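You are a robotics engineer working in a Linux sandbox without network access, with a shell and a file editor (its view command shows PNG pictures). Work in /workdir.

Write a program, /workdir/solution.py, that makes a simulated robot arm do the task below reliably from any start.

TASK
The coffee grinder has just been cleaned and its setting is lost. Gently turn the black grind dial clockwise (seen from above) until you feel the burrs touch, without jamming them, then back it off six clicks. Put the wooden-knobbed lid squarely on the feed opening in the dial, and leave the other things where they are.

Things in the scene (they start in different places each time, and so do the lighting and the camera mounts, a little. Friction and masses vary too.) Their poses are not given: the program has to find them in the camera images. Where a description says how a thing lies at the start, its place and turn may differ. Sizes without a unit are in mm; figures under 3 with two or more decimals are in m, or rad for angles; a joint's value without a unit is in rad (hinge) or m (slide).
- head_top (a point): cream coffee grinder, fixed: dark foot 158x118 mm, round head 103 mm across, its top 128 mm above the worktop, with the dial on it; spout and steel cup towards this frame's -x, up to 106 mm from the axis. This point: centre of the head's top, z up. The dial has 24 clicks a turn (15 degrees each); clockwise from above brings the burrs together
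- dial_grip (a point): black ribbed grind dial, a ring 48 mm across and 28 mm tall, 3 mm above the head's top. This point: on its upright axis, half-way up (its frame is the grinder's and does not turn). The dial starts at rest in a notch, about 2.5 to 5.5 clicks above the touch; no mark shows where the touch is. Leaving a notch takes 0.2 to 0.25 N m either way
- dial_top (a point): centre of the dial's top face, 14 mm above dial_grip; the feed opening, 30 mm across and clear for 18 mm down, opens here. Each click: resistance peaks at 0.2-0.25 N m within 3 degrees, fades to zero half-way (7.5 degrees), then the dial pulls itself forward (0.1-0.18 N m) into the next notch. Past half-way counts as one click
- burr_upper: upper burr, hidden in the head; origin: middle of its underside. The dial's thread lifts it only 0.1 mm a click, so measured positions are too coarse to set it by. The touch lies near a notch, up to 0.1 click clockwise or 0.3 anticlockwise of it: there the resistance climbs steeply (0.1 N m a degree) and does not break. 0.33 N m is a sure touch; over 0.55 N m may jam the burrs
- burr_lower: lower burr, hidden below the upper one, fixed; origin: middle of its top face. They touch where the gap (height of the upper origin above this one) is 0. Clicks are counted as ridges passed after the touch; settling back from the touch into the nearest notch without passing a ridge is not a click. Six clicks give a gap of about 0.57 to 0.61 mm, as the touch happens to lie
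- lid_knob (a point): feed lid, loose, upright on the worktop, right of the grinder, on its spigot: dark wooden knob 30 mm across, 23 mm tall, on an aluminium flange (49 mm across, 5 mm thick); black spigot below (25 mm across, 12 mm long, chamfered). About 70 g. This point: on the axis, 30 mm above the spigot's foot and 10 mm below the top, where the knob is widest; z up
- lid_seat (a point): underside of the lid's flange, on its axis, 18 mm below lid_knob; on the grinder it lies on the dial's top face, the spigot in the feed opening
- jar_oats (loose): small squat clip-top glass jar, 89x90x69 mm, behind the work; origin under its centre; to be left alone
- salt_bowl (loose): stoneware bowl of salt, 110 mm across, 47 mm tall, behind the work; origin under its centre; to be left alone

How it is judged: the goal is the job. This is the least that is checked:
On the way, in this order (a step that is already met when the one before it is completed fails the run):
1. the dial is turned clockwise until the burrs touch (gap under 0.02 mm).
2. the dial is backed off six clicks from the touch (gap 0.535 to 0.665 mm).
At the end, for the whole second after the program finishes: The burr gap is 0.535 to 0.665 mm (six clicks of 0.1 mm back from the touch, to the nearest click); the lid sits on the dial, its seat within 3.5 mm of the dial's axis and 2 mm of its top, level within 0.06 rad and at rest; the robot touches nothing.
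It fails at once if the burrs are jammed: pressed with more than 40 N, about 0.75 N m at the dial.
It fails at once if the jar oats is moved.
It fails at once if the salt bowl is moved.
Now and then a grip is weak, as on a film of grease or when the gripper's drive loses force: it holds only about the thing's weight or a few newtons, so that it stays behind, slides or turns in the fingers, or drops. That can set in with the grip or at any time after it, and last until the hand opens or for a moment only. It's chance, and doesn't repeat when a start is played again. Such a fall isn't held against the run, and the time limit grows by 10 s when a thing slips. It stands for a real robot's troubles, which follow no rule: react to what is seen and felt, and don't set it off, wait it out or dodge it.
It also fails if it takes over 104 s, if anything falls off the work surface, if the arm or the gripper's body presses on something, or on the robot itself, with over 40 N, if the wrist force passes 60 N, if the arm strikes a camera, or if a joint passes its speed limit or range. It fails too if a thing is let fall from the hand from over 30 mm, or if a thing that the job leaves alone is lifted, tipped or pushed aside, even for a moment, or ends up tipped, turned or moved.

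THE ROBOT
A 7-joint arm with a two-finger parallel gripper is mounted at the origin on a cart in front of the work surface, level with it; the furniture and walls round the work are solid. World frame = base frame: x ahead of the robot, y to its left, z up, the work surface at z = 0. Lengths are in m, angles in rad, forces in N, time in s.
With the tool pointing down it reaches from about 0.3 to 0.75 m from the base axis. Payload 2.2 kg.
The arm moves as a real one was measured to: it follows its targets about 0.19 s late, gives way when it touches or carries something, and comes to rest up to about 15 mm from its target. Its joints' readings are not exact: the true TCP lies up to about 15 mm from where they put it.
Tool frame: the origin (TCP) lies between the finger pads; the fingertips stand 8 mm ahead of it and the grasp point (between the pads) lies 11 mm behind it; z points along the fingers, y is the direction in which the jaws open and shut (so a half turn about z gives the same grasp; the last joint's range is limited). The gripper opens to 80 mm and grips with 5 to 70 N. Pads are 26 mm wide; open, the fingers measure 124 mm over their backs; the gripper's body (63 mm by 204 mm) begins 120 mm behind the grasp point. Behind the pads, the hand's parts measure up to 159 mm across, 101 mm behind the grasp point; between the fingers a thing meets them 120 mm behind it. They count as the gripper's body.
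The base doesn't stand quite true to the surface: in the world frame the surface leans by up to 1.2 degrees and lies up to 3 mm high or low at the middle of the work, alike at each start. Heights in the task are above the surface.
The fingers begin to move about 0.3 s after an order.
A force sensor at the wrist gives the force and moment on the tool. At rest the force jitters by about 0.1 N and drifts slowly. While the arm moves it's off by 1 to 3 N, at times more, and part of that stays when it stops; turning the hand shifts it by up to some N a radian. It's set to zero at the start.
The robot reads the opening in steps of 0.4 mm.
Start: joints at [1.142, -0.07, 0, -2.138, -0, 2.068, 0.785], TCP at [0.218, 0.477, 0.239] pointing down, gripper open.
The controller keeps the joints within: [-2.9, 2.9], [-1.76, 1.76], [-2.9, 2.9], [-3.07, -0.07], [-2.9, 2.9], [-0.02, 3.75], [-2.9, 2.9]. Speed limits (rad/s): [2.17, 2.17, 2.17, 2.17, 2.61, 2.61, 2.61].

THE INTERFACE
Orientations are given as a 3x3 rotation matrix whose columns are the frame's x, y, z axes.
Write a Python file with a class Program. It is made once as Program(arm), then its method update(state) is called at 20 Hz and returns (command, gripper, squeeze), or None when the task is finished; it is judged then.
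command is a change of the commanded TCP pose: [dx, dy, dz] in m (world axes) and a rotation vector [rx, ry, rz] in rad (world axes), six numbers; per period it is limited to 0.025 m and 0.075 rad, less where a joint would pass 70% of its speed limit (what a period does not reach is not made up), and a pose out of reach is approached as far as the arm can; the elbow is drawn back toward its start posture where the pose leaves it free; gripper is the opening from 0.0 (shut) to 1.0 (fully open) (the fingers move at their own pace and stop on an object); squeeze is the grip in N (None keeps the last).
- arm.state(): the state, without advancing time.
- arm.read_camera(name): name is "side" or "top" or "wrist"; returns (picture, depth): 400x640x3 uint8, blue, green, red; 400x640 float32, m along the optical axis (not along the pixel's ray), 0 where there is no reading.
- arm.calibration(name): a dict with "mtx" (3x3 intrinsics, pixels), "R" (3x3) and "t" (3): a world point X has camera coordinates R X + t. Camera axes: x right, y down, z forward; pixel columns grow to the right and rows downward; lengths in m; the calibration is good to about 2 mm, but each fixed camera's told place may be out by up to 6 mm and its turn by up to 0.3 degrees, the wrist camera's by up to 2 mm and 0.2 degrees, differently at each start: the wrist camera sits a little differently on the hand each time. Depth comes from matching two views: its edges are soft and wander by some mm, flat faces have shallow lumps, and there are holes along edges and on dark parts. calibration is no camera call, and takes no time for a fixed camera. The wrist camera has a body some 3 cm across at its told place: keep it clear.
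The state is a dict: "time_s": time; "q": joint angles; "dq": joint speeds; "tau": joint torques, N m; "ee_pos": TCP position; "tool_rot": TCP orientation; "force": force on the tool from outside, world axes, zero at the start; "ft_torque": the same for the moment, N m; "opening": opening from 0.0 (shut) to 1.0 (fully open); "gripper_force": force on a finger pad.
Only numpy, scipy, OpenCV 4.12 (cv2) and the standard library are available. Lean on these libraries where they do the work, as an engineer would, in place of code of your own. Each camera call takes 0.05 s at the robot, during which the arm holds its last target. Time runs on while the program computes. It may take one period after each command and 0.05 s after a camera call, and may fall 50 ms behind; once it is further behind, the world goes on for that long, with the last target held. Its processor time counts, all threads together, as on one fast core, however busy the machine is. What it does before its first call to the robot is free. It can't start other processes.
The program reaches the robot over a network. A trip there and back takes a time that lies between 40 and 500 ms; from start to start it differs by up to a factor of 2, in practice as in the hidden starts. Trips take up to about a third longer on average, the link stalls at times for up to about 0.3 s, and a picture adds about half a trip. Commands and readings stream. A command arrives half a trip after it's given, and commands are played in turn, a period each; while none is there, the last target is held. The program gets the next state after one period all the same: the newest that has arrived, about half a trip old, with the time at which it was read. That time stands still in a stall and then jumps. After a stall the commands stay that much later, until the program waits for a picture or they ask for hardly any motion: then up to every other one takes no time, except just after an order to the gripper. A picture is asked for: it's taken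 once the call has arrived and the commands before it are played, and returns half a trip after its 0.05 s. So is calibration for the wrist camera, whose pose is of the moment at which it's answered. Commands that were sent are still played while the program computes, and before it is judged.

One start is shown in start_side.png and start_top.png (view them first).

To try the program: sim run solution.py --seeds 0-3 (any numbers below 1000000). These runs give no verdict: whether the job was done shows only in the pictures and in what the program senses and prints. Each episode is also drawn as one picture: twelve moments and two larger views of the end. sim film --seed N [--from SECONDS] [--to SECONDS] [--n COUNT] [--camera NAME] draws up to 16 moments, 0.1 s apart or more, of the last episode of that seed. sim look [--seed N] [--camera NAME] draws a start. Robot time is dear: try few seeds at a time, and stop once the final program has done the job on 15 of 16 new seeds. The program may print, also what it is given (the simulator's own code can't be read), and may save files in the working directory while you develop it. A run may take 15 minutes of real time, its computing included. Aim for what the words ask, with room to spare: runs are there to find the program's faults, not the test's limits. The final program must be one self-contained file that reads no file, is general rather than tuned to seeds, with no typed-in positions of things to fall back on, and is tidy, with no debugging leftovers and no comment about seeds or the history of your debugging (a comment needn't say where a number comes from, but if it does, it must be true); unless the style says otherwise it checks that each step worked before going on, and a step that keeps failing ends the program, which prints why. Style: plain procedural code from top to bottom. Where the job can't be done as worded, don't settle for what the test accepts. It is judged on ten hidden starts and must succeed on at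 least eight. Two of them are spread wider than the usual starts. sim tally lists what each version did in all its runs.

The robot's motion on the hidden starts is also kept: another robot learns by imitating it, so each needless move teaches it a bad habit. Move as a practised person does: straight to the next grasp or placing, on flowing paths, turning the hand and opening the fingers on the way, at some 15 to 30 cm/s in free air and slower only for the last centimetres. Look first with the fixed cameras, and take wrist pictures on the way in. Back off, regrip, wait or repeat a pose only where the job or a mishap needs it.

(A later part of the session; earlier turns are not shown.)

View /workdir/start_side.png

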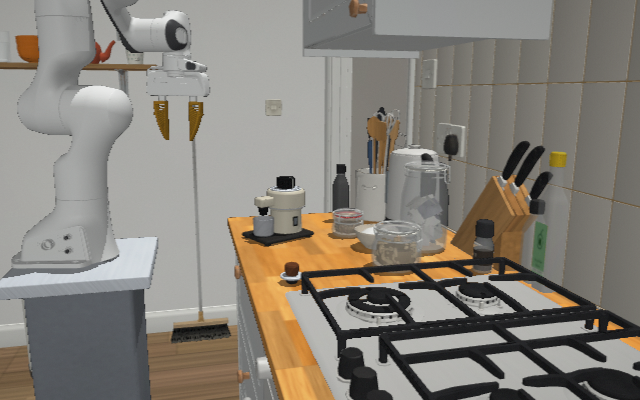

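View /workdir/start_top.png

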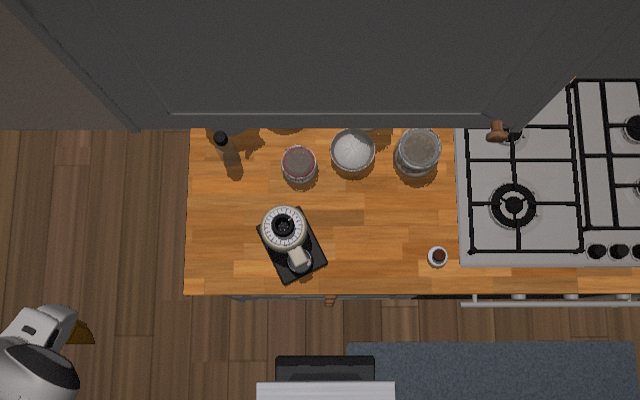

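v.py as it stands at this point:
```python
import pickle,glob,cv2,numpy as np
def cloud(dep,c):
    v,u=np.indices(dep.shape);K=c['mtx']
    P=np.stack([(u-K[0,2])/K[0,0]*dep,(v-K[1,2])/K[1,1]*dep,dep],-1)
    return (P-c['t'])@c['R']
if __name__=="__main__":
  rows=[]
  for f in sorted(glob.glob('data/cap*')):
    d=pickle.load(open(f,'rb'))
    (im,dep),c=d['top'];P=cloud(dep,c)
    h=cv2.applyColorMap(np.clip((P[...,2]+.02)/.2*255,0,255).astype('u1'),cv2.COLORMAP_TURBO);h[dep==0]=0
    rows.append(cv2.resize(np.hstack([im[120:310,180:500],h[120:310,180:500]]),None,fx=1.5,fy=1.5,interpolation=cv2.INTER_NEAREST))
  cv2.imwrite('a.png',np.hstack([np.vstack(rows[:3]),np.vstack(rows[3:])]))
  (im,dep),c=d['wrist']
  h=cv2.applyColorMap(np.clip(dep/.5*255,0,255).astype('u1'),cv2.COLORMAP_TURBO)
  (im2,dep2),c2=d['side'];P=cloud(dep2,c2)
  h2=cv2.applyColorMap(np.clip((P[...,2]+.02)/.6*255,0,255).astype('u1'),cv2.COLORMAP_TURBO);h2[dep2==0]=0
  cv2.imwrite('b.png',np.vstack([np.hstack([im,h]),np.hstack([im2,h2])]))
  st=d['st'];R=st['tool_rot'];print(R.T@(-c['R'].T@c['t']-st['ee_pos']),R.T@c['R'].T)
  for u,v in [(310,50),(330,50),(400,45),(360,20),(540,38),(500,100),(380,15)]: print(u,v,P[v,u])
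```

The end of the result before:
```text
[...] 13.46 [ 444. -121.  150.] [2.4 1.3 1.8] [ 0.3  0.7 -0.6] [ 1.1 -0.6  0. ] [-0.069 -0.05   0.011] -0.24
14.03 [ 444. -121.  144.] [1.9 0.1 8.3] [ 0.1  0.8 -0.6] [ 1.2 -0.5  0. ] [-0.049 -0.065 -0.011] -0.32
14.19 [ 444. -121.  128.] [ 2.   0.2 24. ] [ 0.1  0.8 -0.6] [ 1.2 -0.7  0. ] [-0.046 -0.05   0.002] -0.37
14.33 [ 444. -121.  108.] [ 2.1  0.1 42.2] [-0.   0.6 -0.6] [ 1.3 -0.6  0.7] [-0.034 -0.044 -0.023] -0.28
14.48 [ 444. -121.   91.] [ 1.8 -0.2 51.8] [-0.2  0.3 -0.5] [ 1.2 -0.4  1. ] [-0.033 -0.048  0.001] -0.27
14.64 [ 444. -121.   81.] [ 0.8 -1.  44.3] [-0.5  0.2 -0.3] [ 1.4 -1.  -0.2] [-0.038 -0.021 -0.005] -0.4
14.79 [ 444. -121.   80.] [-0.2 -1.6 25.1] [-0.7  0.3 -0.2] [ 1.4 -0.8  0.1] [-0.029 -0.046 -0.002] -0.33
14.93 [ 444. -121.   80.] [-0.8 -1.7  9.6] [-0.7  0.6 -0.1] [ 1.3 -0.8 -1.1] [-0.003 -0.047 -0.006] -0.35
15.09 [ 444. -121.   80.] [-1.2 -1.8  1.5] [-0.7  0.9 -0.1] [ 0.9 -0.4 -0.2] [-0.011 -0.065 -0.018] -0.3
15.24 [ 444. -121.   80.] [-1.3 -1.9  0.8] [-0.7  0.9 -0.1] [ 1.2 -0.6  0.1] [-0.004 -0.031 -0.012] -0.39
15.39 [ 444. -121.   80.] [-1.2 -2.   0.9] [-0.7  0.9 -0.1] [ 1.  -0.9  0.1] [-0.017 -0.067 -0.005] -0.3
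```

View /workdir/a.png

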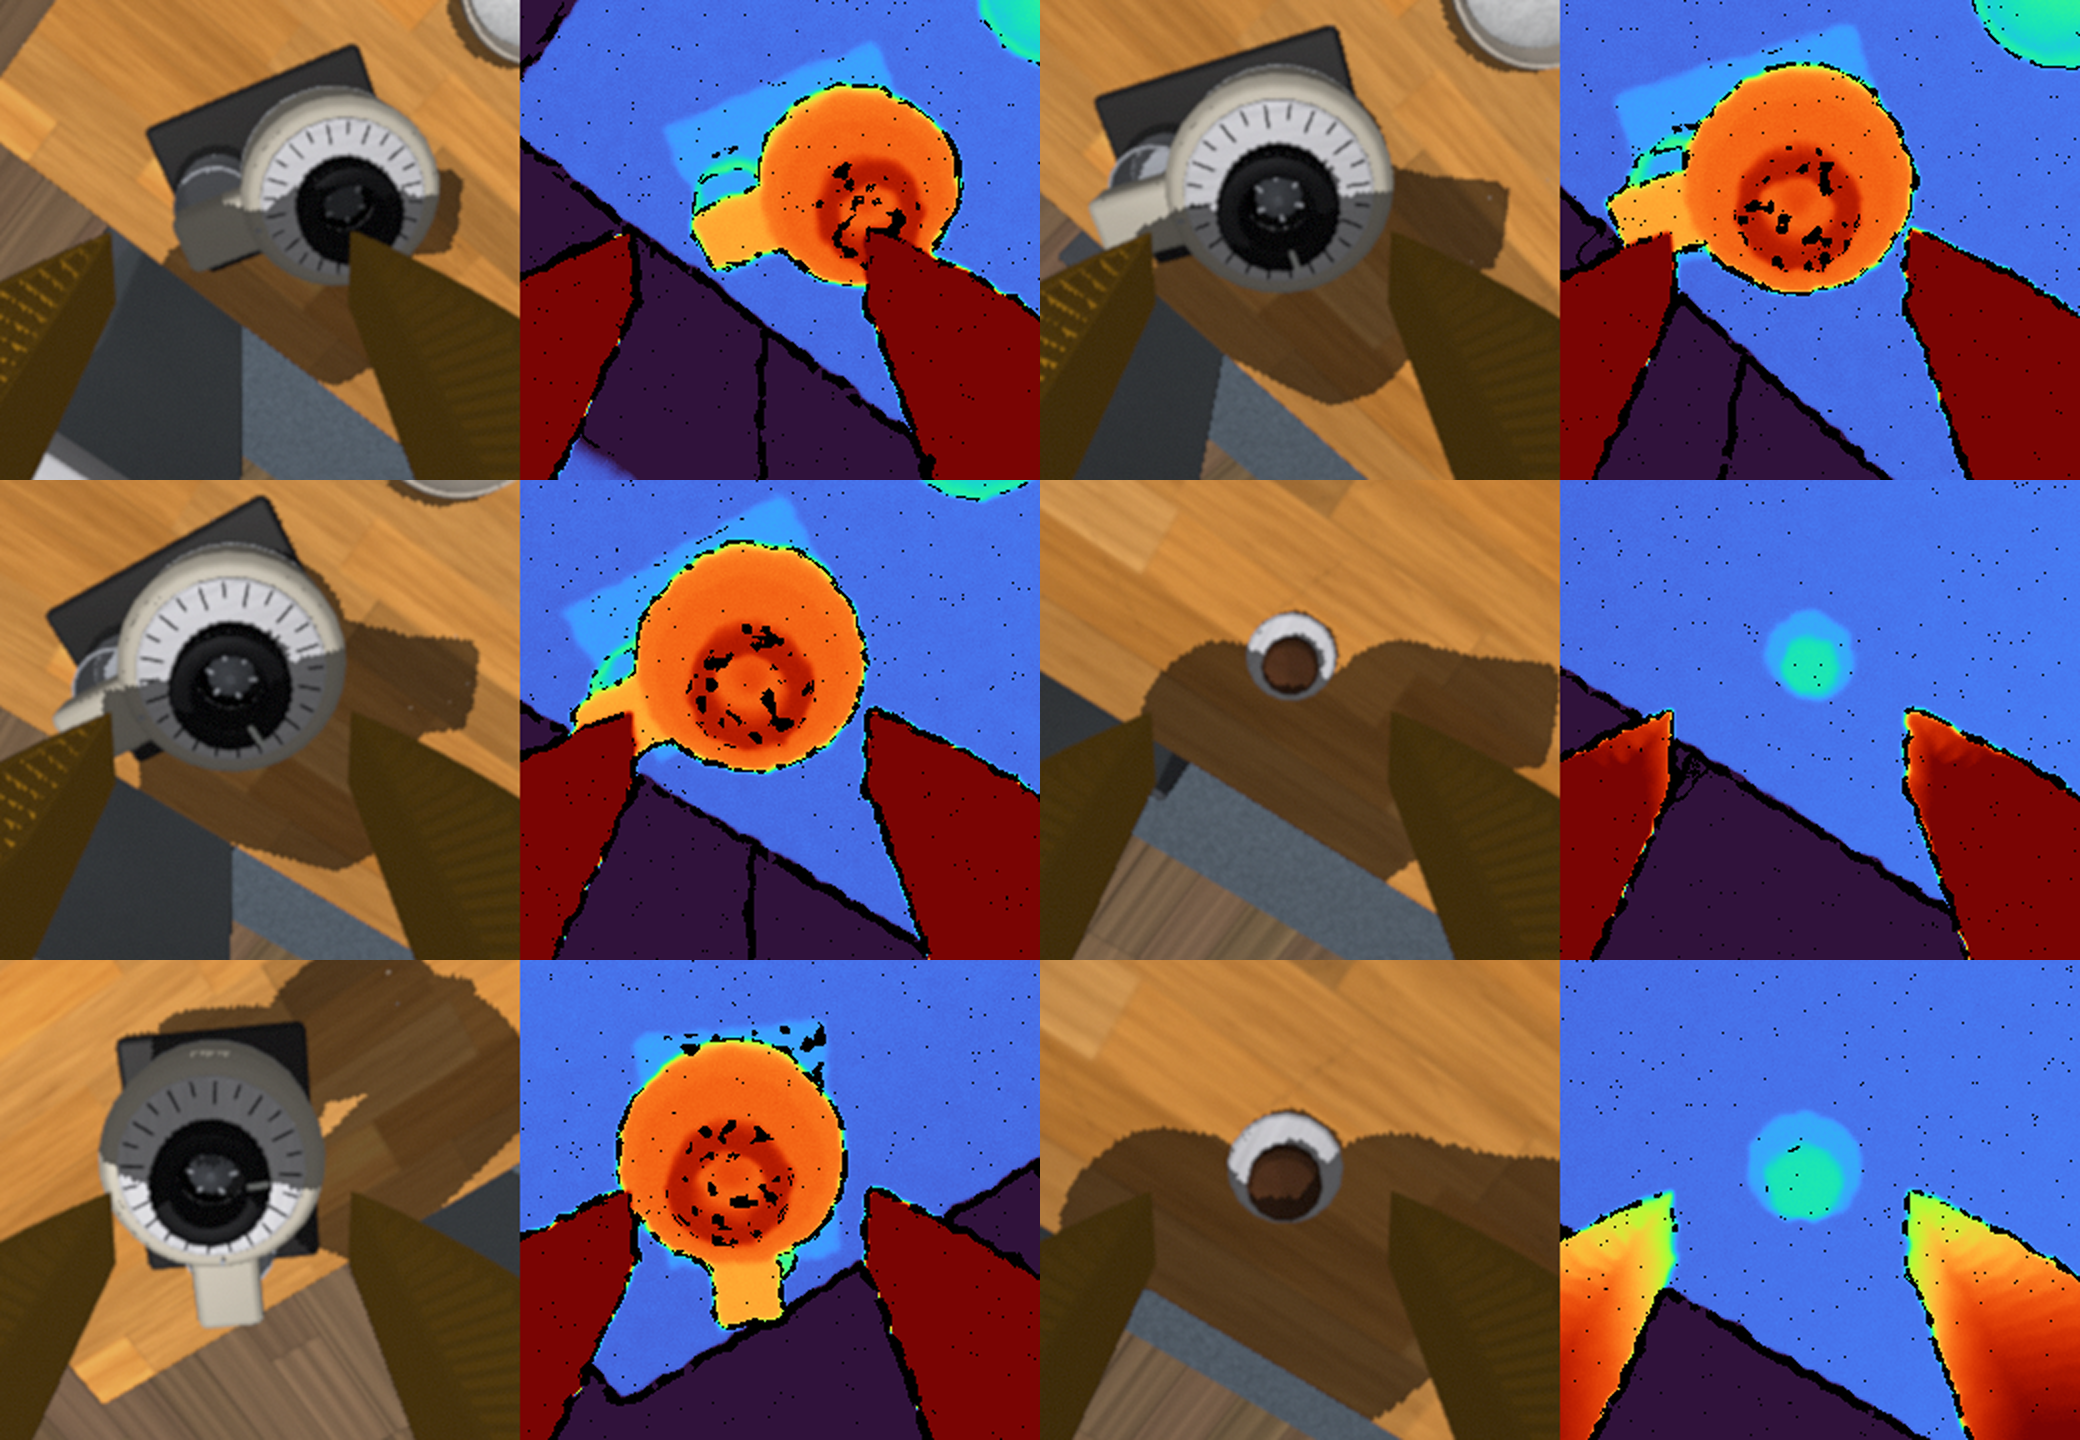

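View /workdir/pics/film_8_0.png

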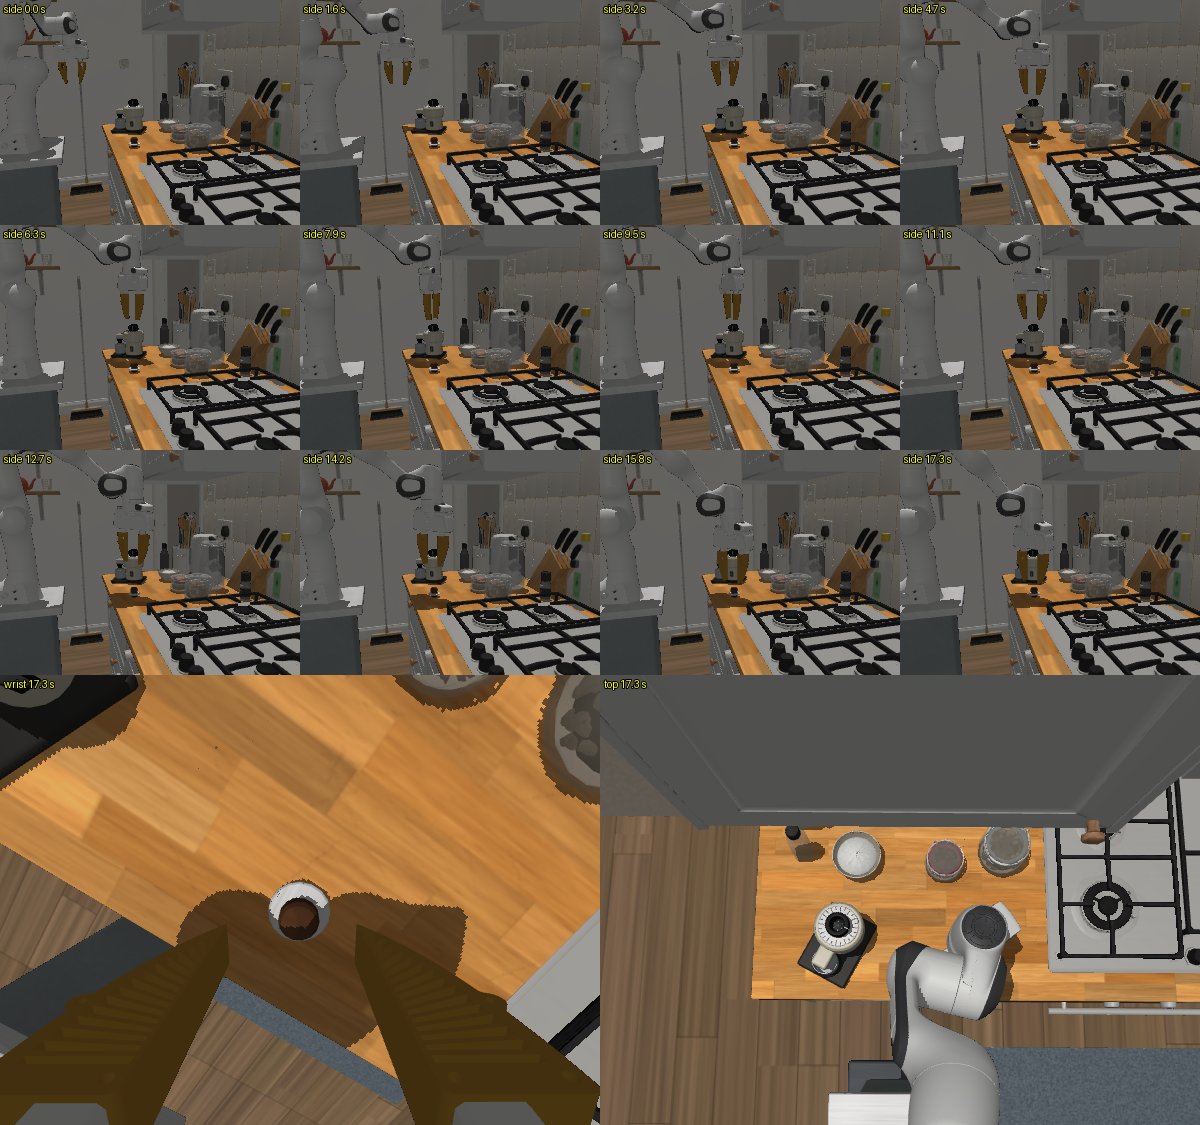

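```bash
cd /workdir; cat > v4.py <<'E'
from v import *
np.set_printoptions(suppress=True,linewidth=200)
def rect(im,c,ctr,half,step):
    n=int(round(half/step));g=np.arange(-n,n+1)*step
    X,Y=np.meshgrid(g,g);P=np.stack([X+ctr[0],Y+ctr[1],0*X+ctr[2]],-1)
    q=(P@c['R'].T+c['t'])@c['mtx'].T
    return cv2.remap(im,(q[...,0]/q[...,2]).astype('f4'),(q[...,1]/q[...,2]).astype('f4'),cv2.INTER_CUBIC)
R=[]
for f in sorted(glob.glob('data/e1*')):
  top,pics,log=pickle.load(open(f,'rb'));row=[]
  for (im,dep),c,st in pics[:4]:
    P=cloud(dep,c);x,y,z=P.transpose(2,0,1)
    m=(dep>0)&(z>.11)&(z<.145)&(np.hypot(x-st['ee_pos'][0],y-st['ee_pos'][1])<.12)
    ctr=np.median(P[m],0)
    for i in range(10):
        r=np.hypot(x-ctr[0],y-ctr[1]);mm=m&(r<.056);p=P[mm];ctr=np.r_[cv2.minEnclosingCircle(p[:,:2].astype('f4')*1000)[0],0]/1000 if 0 else np.r_[p[:,:2].mean(0),np.median(p[:,2])]
    I=rect(im,c,ctr,.06,.0005);L=np.log(I.mean(2).astype('f4')+10);D=cv2.morphologyEx(L,cv2.MORPH_BLACKHAT,np.ones((9,9),'u1'))
    g=np.arange(-90,91)*.0005;X,Y=np.meshgrid(g,g);r=np.hypot(X,Y);k=((r>.033)&(r<.040))*np.exp(24j*np.arctan2(Y,X))
    S=cv2.matchTemplate(D,k.real.astype('f4'),cv2.TM_CCORR)+1j*cv2.matchTemplate(D,k.imag.astype('f4'),cv2.TM_CCORR)
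    j,i=np.unravel_index(abs(S).argmax(),S.shape);c2=ctr+np.r_[i-30,j-30,0]*.0005
    r=np.hypot(x-c2[0],y-c2[1]);a=(dep>0)&(r>.03)&(r<.043)&(abs(z-ctr[2])<.005)
    pl=np.linalg.lstsq(np.c_[x[a]-c2[0],y[a]-c2[1],np.ones(a.sum())],z[a],rcond=None)[0]
    a=(dep>0)&(abs(z)<.015)&(r<.2)&(r>.1)
    p2=np.linalg.lstsq(np.c_[x[a]-c2[0],y[a]-c2[1],np.ones(a.sum())],z[a],rcond=None)[0]
    print((ctr*1000).round(1),(c2*1000).round(1),abs(S).max()/abs(k).sum(),np.degrees(np.angle(S[j,i]))/24,pl.round(4),p2.round(4))
    row.append(np.vstack([rect(im,c,c2,.06,.0003),rect(im,c,c2+[0,0,.031],.06,.0003)]))
  for (im,dep),c,st in pics[4:]:
    P=cloud(dep,c);x,y,z=P.transpose(2,0,1)
    m=(dep>0)&(z>.028)&(z<.05)&(np.hypot(x-st['ee_pos'][0],y-st['ee_pos'][1])<.04)
    ctr=P[m&(z>np.percentile(z[m],90)-.004)].mean(0);r=np.hypot(x-ctr[0],y-ctr[1]);print(ctr)
    print([round(1000*np.median(z[(dep>0)&(z<.05)&(abs(r-k/1000)<.001)]).item(),1) for k in range(1,34,2)])
    row.append(np.vstack([rect(im,c,ctr-[0,0,.022],.04,.0002),rect(im,c,ctr-[0,0,.008],.04,.0002)]))
  R.append(np.hstack(row))
cv2.imwrite('a.png',np.vstack(R))
E
python3 v4.py
```

View /workdir/a.png

```text
[508.7 148.4 136.8] [503.7 133.4 136.8] 0.03784766086867036 -6.7502885 [ 0.0029 -0.0146  0.1373] [ 0.0093 -0.001   0.0066]
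[512.6 139.1 136.8] [502.6 131.6 136.8] 0.06299449832384253 -6.670397 [0.0065 0.0039 0.137 ] [ 0.0091 -0.002   0.0063]
[514.4 124.  136.9] [503.4 132.5 136.9] 0.06397863296212965 -6.4219093 [ 0.0146 -0.0005  0.137 ] [ 0.0129 -0.0022  0.0064]
[510.7 140.9 136.8] [502.2 131.9 136.8] 0.06829332515103434 -6.577269 [0.0071 0.0002 0.137 ] [ 0.0088 -0.0029  0.0064]
[ 0.44998985 -0.12419651  0.04716423]
[47.7, 47.6, 47.4, 47.6, 47.7, 46.7, 39.9, 26.2, 25.1, 24.9, 23.8, 17.6, 9.4, 8.3, 7.9, 7.8, 7.7]
[ 0.44989501 -0.12277094  0.0471625 ]
[47.4, 47.7, 47.6, 47.7, 47.6, 46.7, 40.9, 25.9, 24.8, 24.8, 23.7, 15.1, 8.4, 7.8, 7.8, 7.7, 7.7]
[518.9 174.2 137.6] [513.9 161.7 137.6] 0.022327888302686737 6.432549 [ 0.0073 -0.0372  0.1379] [ 0.0102 -0.0017  0.0076]
[521.9 163.9 137.2] [513.4 156.4 137.2] 0.05442037099297901 -1.1604186 [ 0.0085 -0.0015  0.1374] [ 0.0099 -0.0033  0.0072]
[523.9 150.1 137.4] [515.9 156.1 137.4] 0.06348213066974231 -0.9783027 [ 0.013  -0.      0.1375] [ 0.0119 -0.0028  0.0072]
[520.1 166.9 137.2] [513.1 155.9 137.2] 0.05342389763408038 -1.0850855 [ 0.0063 -0.0016  0.1375] [ 0.0099 -0.0035  0.0072]
[ 0.4474258  -0.23586479  0.04882767]
[48.9, 49.5, 49.3, 49.4, 49.2, 48.6, 44.0, 30.5, 27.0, 26.5, 24.8, 15.4, 10.5, 9.8, 9.6, 9.5, 9.4]
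[ 0.44743761 -0.23422419  0.04848873]
[48.9, 48.8, 49.1, 49.0, 48.9, 48.4, 42.7, 27.2, 26.4, 25.9, 25.0, 17.4, 9.4, 9.2, 9.3, 9.1, 9.2]
```

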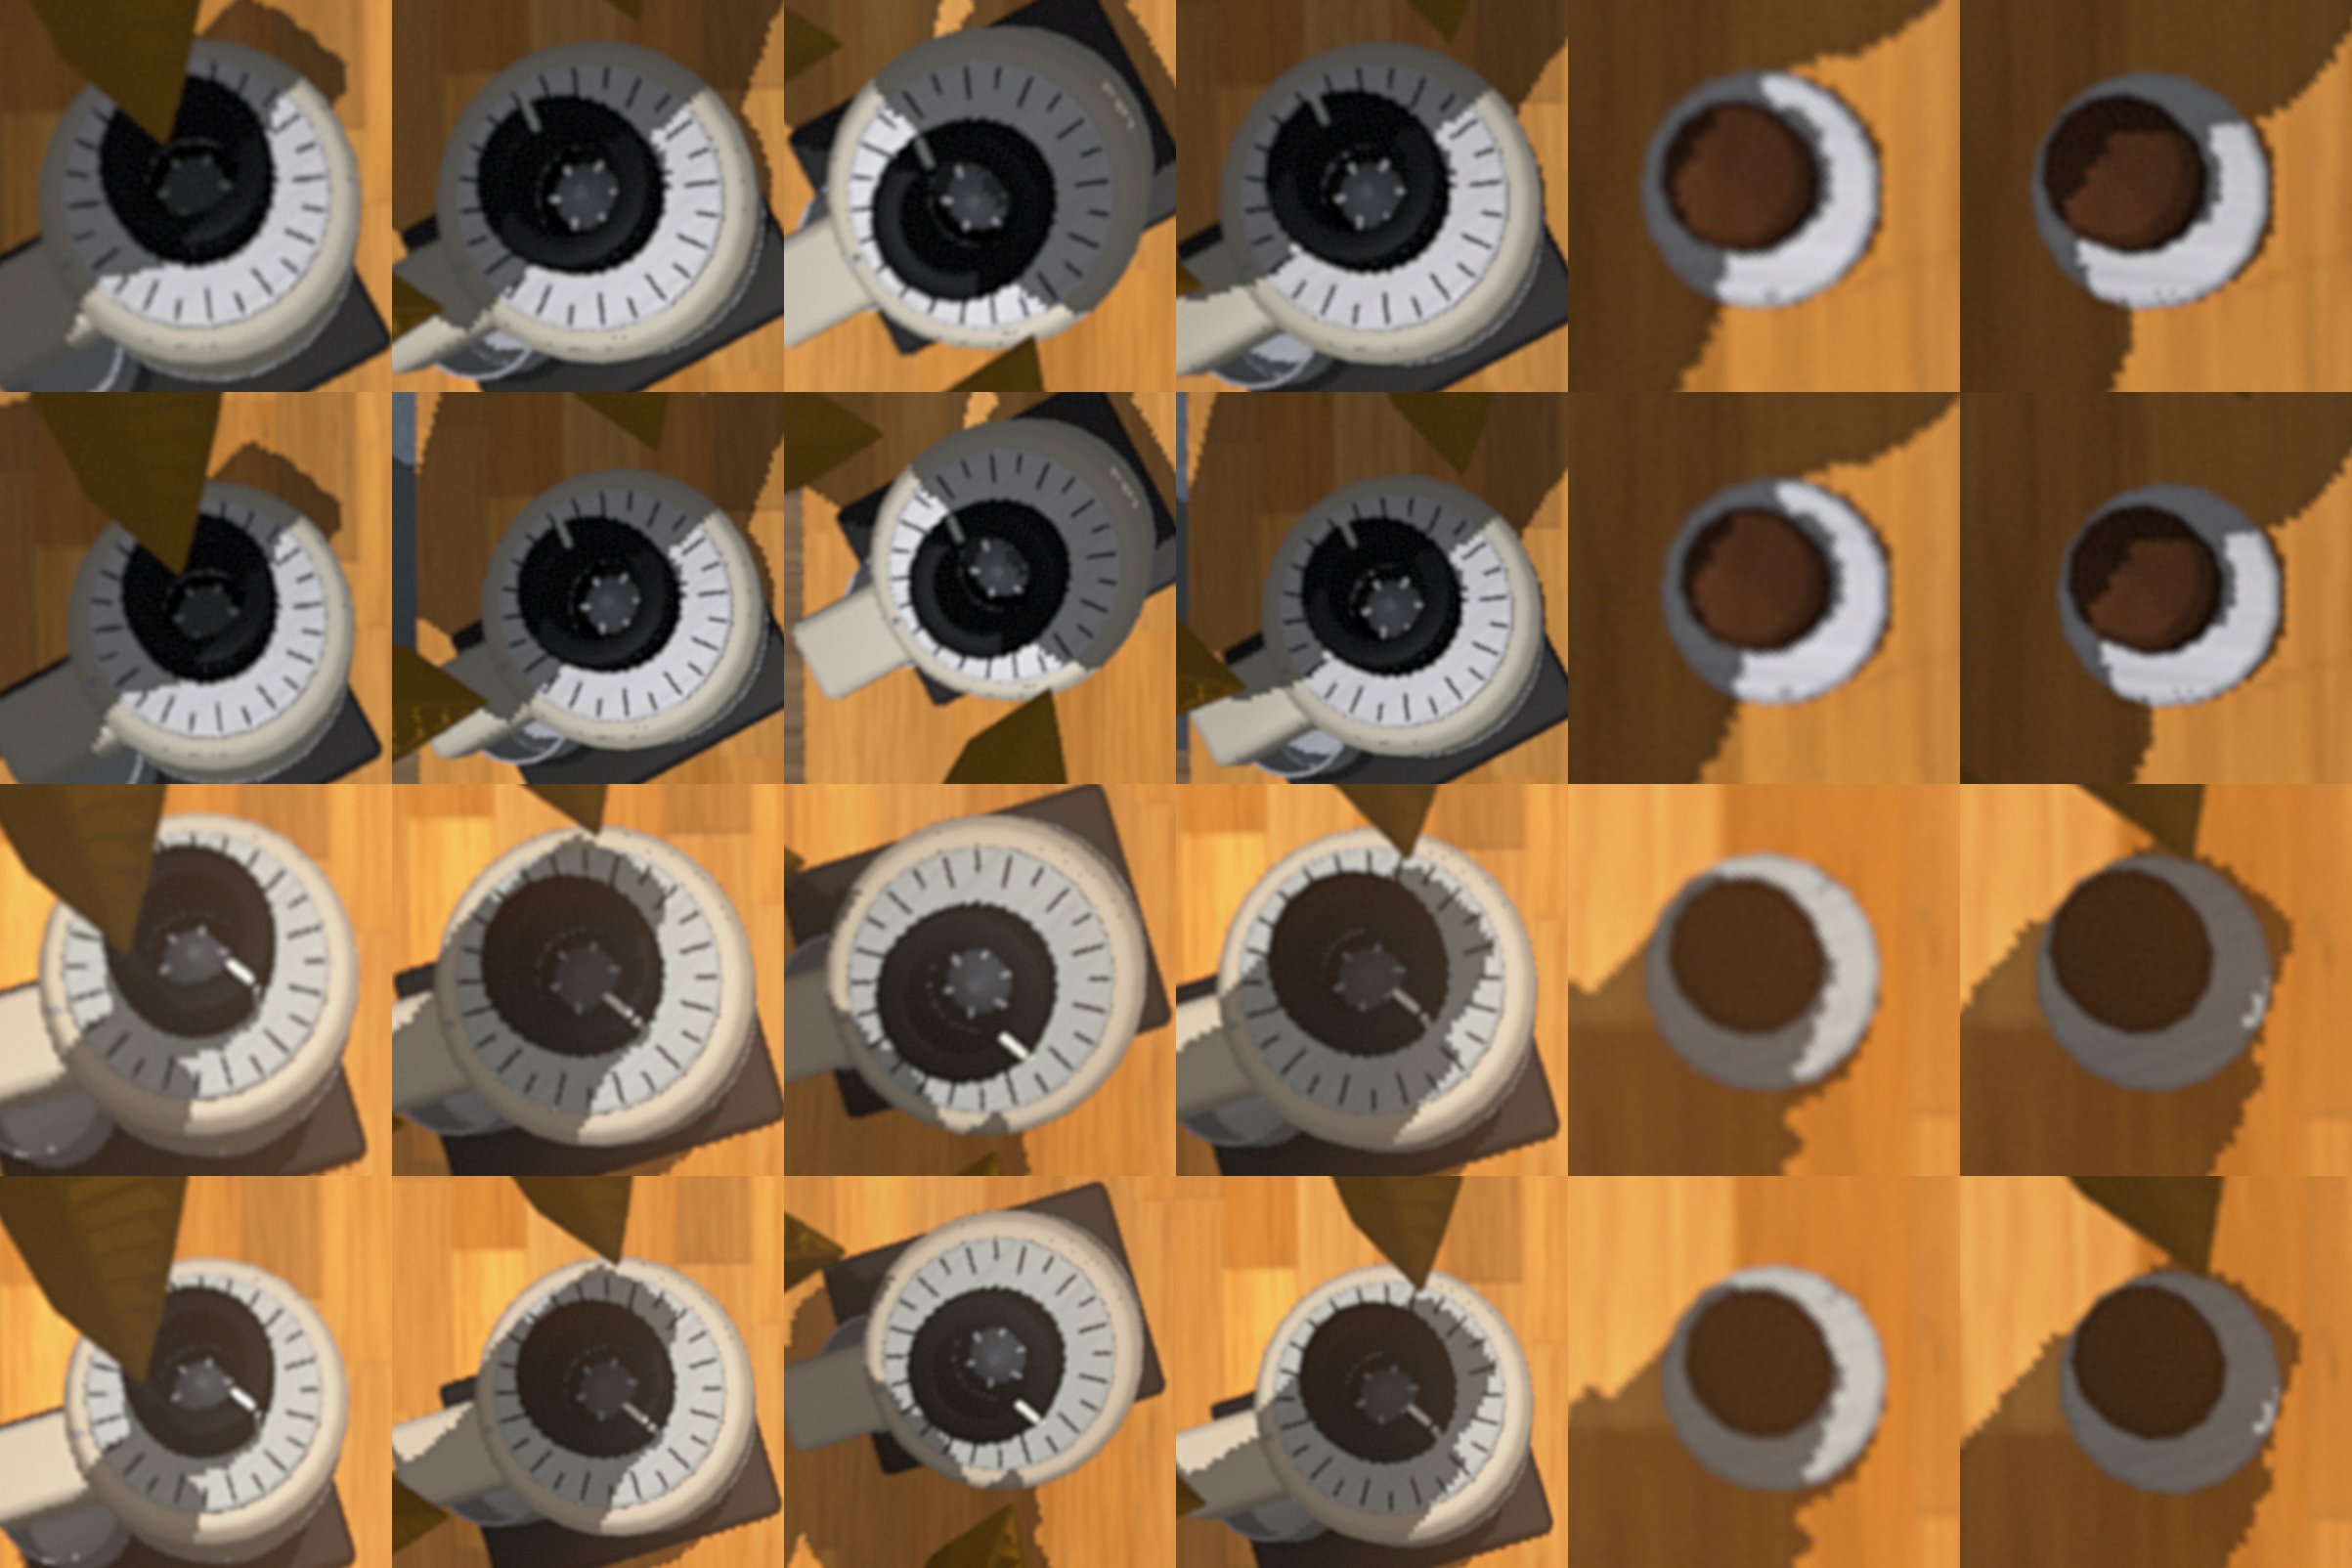

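```bash
cd /workdir; cat > p_see.py <<'E'
"""Set a coffee grinder to six clicks above the burr touch and put its feed lid on."""
from types import SimpleNamespace

import cv2
import numpy as np
from scipy import ndimage
from scipy.interpolate import BPoly
from scipy.optimize import least_squares
from scipy.spatial.transform import Rotation

cv2.setNumThreads(1)

DT = 0.05
UP = np.array([0.0, 0.0, 1.0])
DEG = np.pi / 180
FULL_OPENING = 0.080

HEAD_HEIGHT = 0.130          # scale plate on the grinder's head, above the worktop
HEAD_RADIUS = 0.0515
DIAL_HEIGHT = 0.029          # dial's top, above the scale plate
CLICK = 15 * DEG
KNOB_TO_SEAT = 0.018
KNOB_TO_FOOT = 0.030
# Outline of the lid as (radius, height above the knob point).
LID_OUTLINE = np.array([(0, 10), (10, 10), (13.5, 6), (15, 0), (13.5, -5), (10, -9), (10, -13),
                        (24.5, -13), (24.5, -18), (12.5, -18), (12.5, -30), (0, -30)]) / 1000


class Failed(Exception):
    """A step that cannot be completed; the message says why."""


# ---------------------------------------------------------------- seeing

def make_view(picture, depth, mtx, rot, shift):
    """A picture with its camera pose and the world point of each pixel (NaN without depth)."""
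    rows, cols = np.indices(depth.shape, dtype=np.float32)
    z = np.where(depth > 0, depth, np.float32("nan"))
    local = np.dstack([(cols - mtx[0, 2]) / mtx[0, 0] * z, (rows - mtx[1, 2]) / mtx[1, 1] * z, z])
    points = ((local - shift) @ rot).astype(np.float32)
    return SimpleNamespace(picture=picture, points=points, mtx=mtx, rot=rot, shift=shift)


def sample(view, image, points):
    """Values of an image of this view at a 2-D array of world points."""
    pixels = ((points @ view.rot.T + view.shift) @ view.mtx.T).astype(np.float32)
    return cv2.remap(image, pixels[..., 0] / pixels[..., 2], pixels[..., 1] / pixels[..., 2],
                     cv2.INTER_LINEAR)


def level_grid(half, step):
    """Square grid of offsets in a level plane."""
    line = np.arange(-round(half / step), round(half / step) + 1) * step
    x, y = np.meshgrid(line, line)
    return np.dstack([x, y, np.zeros_like(x)])


def ring_mean(image, step, inner, outer):
    """Mean of a level image over a ring round each of its cells."""
    radius = np.linalg.norm(level_grid(outer, step), axis=2)
    kernel = ((radius >= inner) & (radius <= outer)).astype(np.float32)
    return cv2.filter2D(image.astype(np.float32), -1, kernel / kernel.sum())


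def peak(score):
    return np.unravel_index(np.argmax(score), score.shape)


def log_brightness(picture):
    return np.log(picture.mean(axis=2, dtype=np.float32) + 10)


def find_worktop(view):
    """Middle of the worktop's part that is in reach."""
    points = view.points[::3, ::3].reshape(-1, 3)
    reach = np.hypot(points[:, 0], points[:, 1])
    points = points[(abs(points[:, 2]) < 0.02) & (points[:, 0] > 0.3) & (reach < 0.75)]
    if len(points) < 200:
        raise Failed("the worktop is not in view")
    return np.median(points, axis=0)


def find_head(view, around, half, step):
    """Centre of the round, level head top near a point, or None."""
    grid = around + level_grid(half, step)
    level = (abs(view.points[..., 2] - around[2] - 0.010) < 0.032).astype(np.float32)
    level = sample(view, level, grid)
    score = (ring_mean(level, step, 0.025, HEAD_RADIUS - 0.003)
             - ring_mean(level, step, HEAD_RADIUS + 0.003, HEAD_RADIUS + 0.025))
    if score.max() < 0.35:
        return None
    centre = grid[peak(score)].copy()
    offset = view.points - centre
    radius = np.hypot(offset[..., 0], offset[..., 1])
    centre[2] += np.median(offset[(radius > 0.030) & (radius < 0.044) & (abs(offset[..., 2]) < 0.03), 2])
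    return centre


def find_dial(view, around):
    """Centre of the dial's top, from the 24 ticks of the scale round it, or None."""
    head = find_head(view, around - DIAL_HEIGHT * UP, 0.11, 0.002)
    if head is None:
        return None
    step, search, outer = 0.0005, 0.012, 0.040
    flat = sample(view, log_brightness(view.picture), head + level_grid(outer + search, step))
    ticks = cv2.morphologyEx(flat, cv2.MORPH_BLACKHAT, np.ones((9, 9), np.uint8))
    x, y, _ = level_grid(outer, step).transpose(2, 0, 1)
    ring = (np.hypot(x, y) > 0.033) & (np.hypot(x, y) < outer)
    phase = 24 * np.arctan2(y, x)
    score = np.hypot(*[cv2.matchTemplate(ticks, (ring * wave(phase)).astype(np.float32), cv2.TM_CCORR)
                       for wave in (np.cos, np.sin)]) / ring.sum()
    if score.max() < 0.012:
        return None
    return head + level_grid(search, step)[peak(score)] + DIAL_HEIGHT * UP


def find_mark(view, dial):
    """Bearing of the pale line on the dial's top, or None."""
    bearing, radius = np.meshgrid(np.arange(720) * DEG / 2, np.linspace(0.0165, 0.0215, 9))
    ring = dial + np.dstack([radius * np.cos(bearing), radius * np.sin(bearing), 0 * radius])
    shade = sample(view, log_brightness(view.picture), ring).mean(axis=0)
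    shade = ndimage.gaussian_filter1d(shade, 3, mode="wrap")
    line = shade - np.maximum(np.roll(shade, 20), np.roll(shade, -20))
    return bearing[0, np.argmax(line)] if line.max() > 0.2 else None


def spot_lid(view, worktop):
    """Rough knob point of the lid from above: a small bump, grey round a dark middle."""
    step = 0.002
    grid = worktop + 0.022 * UP + level_grid(0.40, step)
    colour = sample(view, view.picture, grid)
    saturation = cv2.cvtColor(colour, cv2.COLOR_BGR2HSV)[..., 1] / 255
    shade = log_brightness(colour)
    height = np.nan_to_num(sample(view, view.points[..., 2], grid) - worktop[2])
    height = np.clip(height, -0.02, 0.10)
    middle, around = ring_mean(height, step, 0, 0.014), ring_mean(height, step, 0.032, 0.044)
    grey = ring_mean(saturation, step, 0.030, 0.040) - ring_mean(saturation, step, 0.016, 0.024)
    dark = ring_mean(shade, step, 0.017, 0.024) - ring_mean(shade, step, 0, 0.011)
    score = np.minimum(grey / 0.3, dark / 0.6) * (middle - around > 0.006) * (abs(around) < 0.018)
    if score.max() < 0.4:
        return None
    return grid[peak(score)] + (KNOB_TO_FOOT - 0.022) * UP


def lid_distance(points, knob, axis):
    """Distance of each point from the surface of a lid in this pose."""
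    offset = points - knob
    height = offset @ axis
    flat = np.column_stack([np.linalg.norm(offset - np.outer(height, axis), axis=1), height])
    start, edge = LID_OUTLINE[:-1], np.diff(LID_OUTLINE, axis=0)
    relative = flat[:, None] - start
    along = np.clip((relative * edge).sum(axis=2) / (edge * edge).sum(axis=1), 0, 1)
    return np.linalg.norm(relative - along[..., None] * edge, axis=2).min(axis=1)


def fit_lid(points, knob, axis):
    """Fit the lid's shape to points: knob point, axis and the share of the points that it explains."""
    points = points[::len(points) // 500 + 1].astype(float)
    across = np.linalg.svd(axis[None])[2][1:]

    def pose(p):
        tilted = axis + p[3:] @ across / 25
        return knob + p[:3] / 1000, tilted / np.linalg.norm(tilted)

    fit = least_squares(lambda p: 1000 * lid_distance(points, *pose(p)), np.zeros(5),
                        loss="soft_l1", f_scale=0.7, max_nfev=25, ftol=1e-3)
    return *pose(fit.x), np.mean(fit.fun < 2.0)
E
cat > t1.py <<'E'
from p_see import *
import pickle,glob,time
np.set_printoptions(suppress=True,linewidth=200,precision=4)
def mv(pd,c): return make_view(*pd,c['mtx'],c['R'],c['t'])
for f in sorted(glob.glob('data/cap*')):
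    t=time.time();v=mv(*pickle.load(open(f,'rb'))['top']);w=find_worktop(v)
    print(w,find_head(v,w+HEAD_HEIGHT*UP,.4,.004),spot_lid(v,w),time.time()-t)
for f in sorted(glob.glob('data/e1*')):
    top,pics,log=pickle.load(open(f,'rb'));v=mv(*top);w=find_worktop(v);h=find_head(v,w+HEAD_HEIGHT*UP,.4,.004);l=spot_lid(v,w);print(h,l)
    for pd,c,st in pics[:4]:
        t=time.time();v=mv(pd,c);d=find_dial(v,h+DIAL_HEIGHT*UP);m=find_mark(v,d)
        o=v.points-d;r=np.hypot(o[...,0],o[...,1])
        print(d,m and m/DEG,np.median(o[(r>.017)&(r<.022)&(abs(o[...,2])<.005),2]),time.time()-t)
    for pd,c,st in pics[4:]:
        t=time.time();v=mv(pd,c);o=v.points-l;r=np.hypot(o[...,0],o[...,1]);z=np.median(v.points[(r<.06)&(r>.04)&(o[...,2]<0),2])
        p=v.points[(r<.05)&(v.points[...,2]>z+.008)&(v.points[...,2]<z+.05)]
        print(len(p),z,fit_lid(p,np.r_[p.mean(0)[:2],z+.03],UP),time.time()-t)
E
OMP_NUM_THREADS=1 python3 t1.py
```

```text
[ 0.4953 -0.0866  0.0031] [0.4953 0.1534 0.1301] [ 0.5093 -0.1966  0.0331] 1.572828769683838
[ 0.4975 -0.0967 -0.0014] [0.4935 0.1353 0.1267] [ 0.4435 -0.1167  0.0286] 0.5457024574279785
[ 0.4895 -0.089   0.0044] [0.4935 0.163  0.133 ] [ 0.4355 -0.219   0.0344] 0.5202367305755615
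[ 0.499  -0.0955  0.0036] [0.495  0.0685 0.13  ] [ 0.475  -0.1755  0.0336] 0.29823827743530273
[ 0.4905 -0.0968 -0.0005] [0.4705 0.0352 0.129 ] [ 0.4065 -0.1228  0.0295] 0.3009488582611084
[ 0.4945 -0.1104 -0.0088] [0.4945 0.0776 0.1194] [ 0.4985 -0.1584  0.0212] 0.305401086807251
[0.4935 0.1353 0.1267] [ 0.4435 -0.1167  0.0286]
[0.5035 0.1318 0.166 ] None -0.00011697494983672896 0.1083822250366211
[0.5025 0.1318 0.1661] 245.00000000000003 -0.00039889001846313277 0.12367081642150879
[0.5035 0.1323 0.1662] 244.5 -0.0005022817254066447 0.08709025382995605
[0.5025 0.1323 0.1661] 246.0 -0.00044309431314468184 0.36393237113952637
1527 0.0076104803 (array([ 0.4489, -0.1254,  0.0377]), array([0.0095, 0.0241, 0.9997]), np.float64(0.8743455497382199)) 0.07493877410888672
2536 0.0074689277 (array([ 0.4483, -0.1235,  0.0378]), array([0.0174, 0.0265, 0.9995]), np.float64(0.8747044917257684)) 0.06595087051391602
[0.4935 0.163  0.133 ] [ 0.4355 -0.219   0.0344]
[0.514  0.1565 0.1665] 41.0 0.0001274040937423726 0.1448674201965332
[0.513  0.156  0.1664] 41.0 -0.00029266709089278975 0.12903642654418945
[0.516  0.1565 0.1666] 40.5 -0.0004978933334350566 0.11911249160766602
[0.513  0.156  0.1664] 41.5 -0.0003880196213722209 0.13589763641357422
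1537 0.009101766 (array([ 0.4468, -0.2374,  0.0397]), array([0.0029, 0.0384, 0.9993]), np.float64(0.8779220779220779)) 0.07936573028564453
2554 0.008668592 (array([ 0.4464, -0.2357,  0.0393]), array([0.006 , 0.0493, 0.9988]), np.float64(0.8849765258215962)) 0.08802008628845215
```

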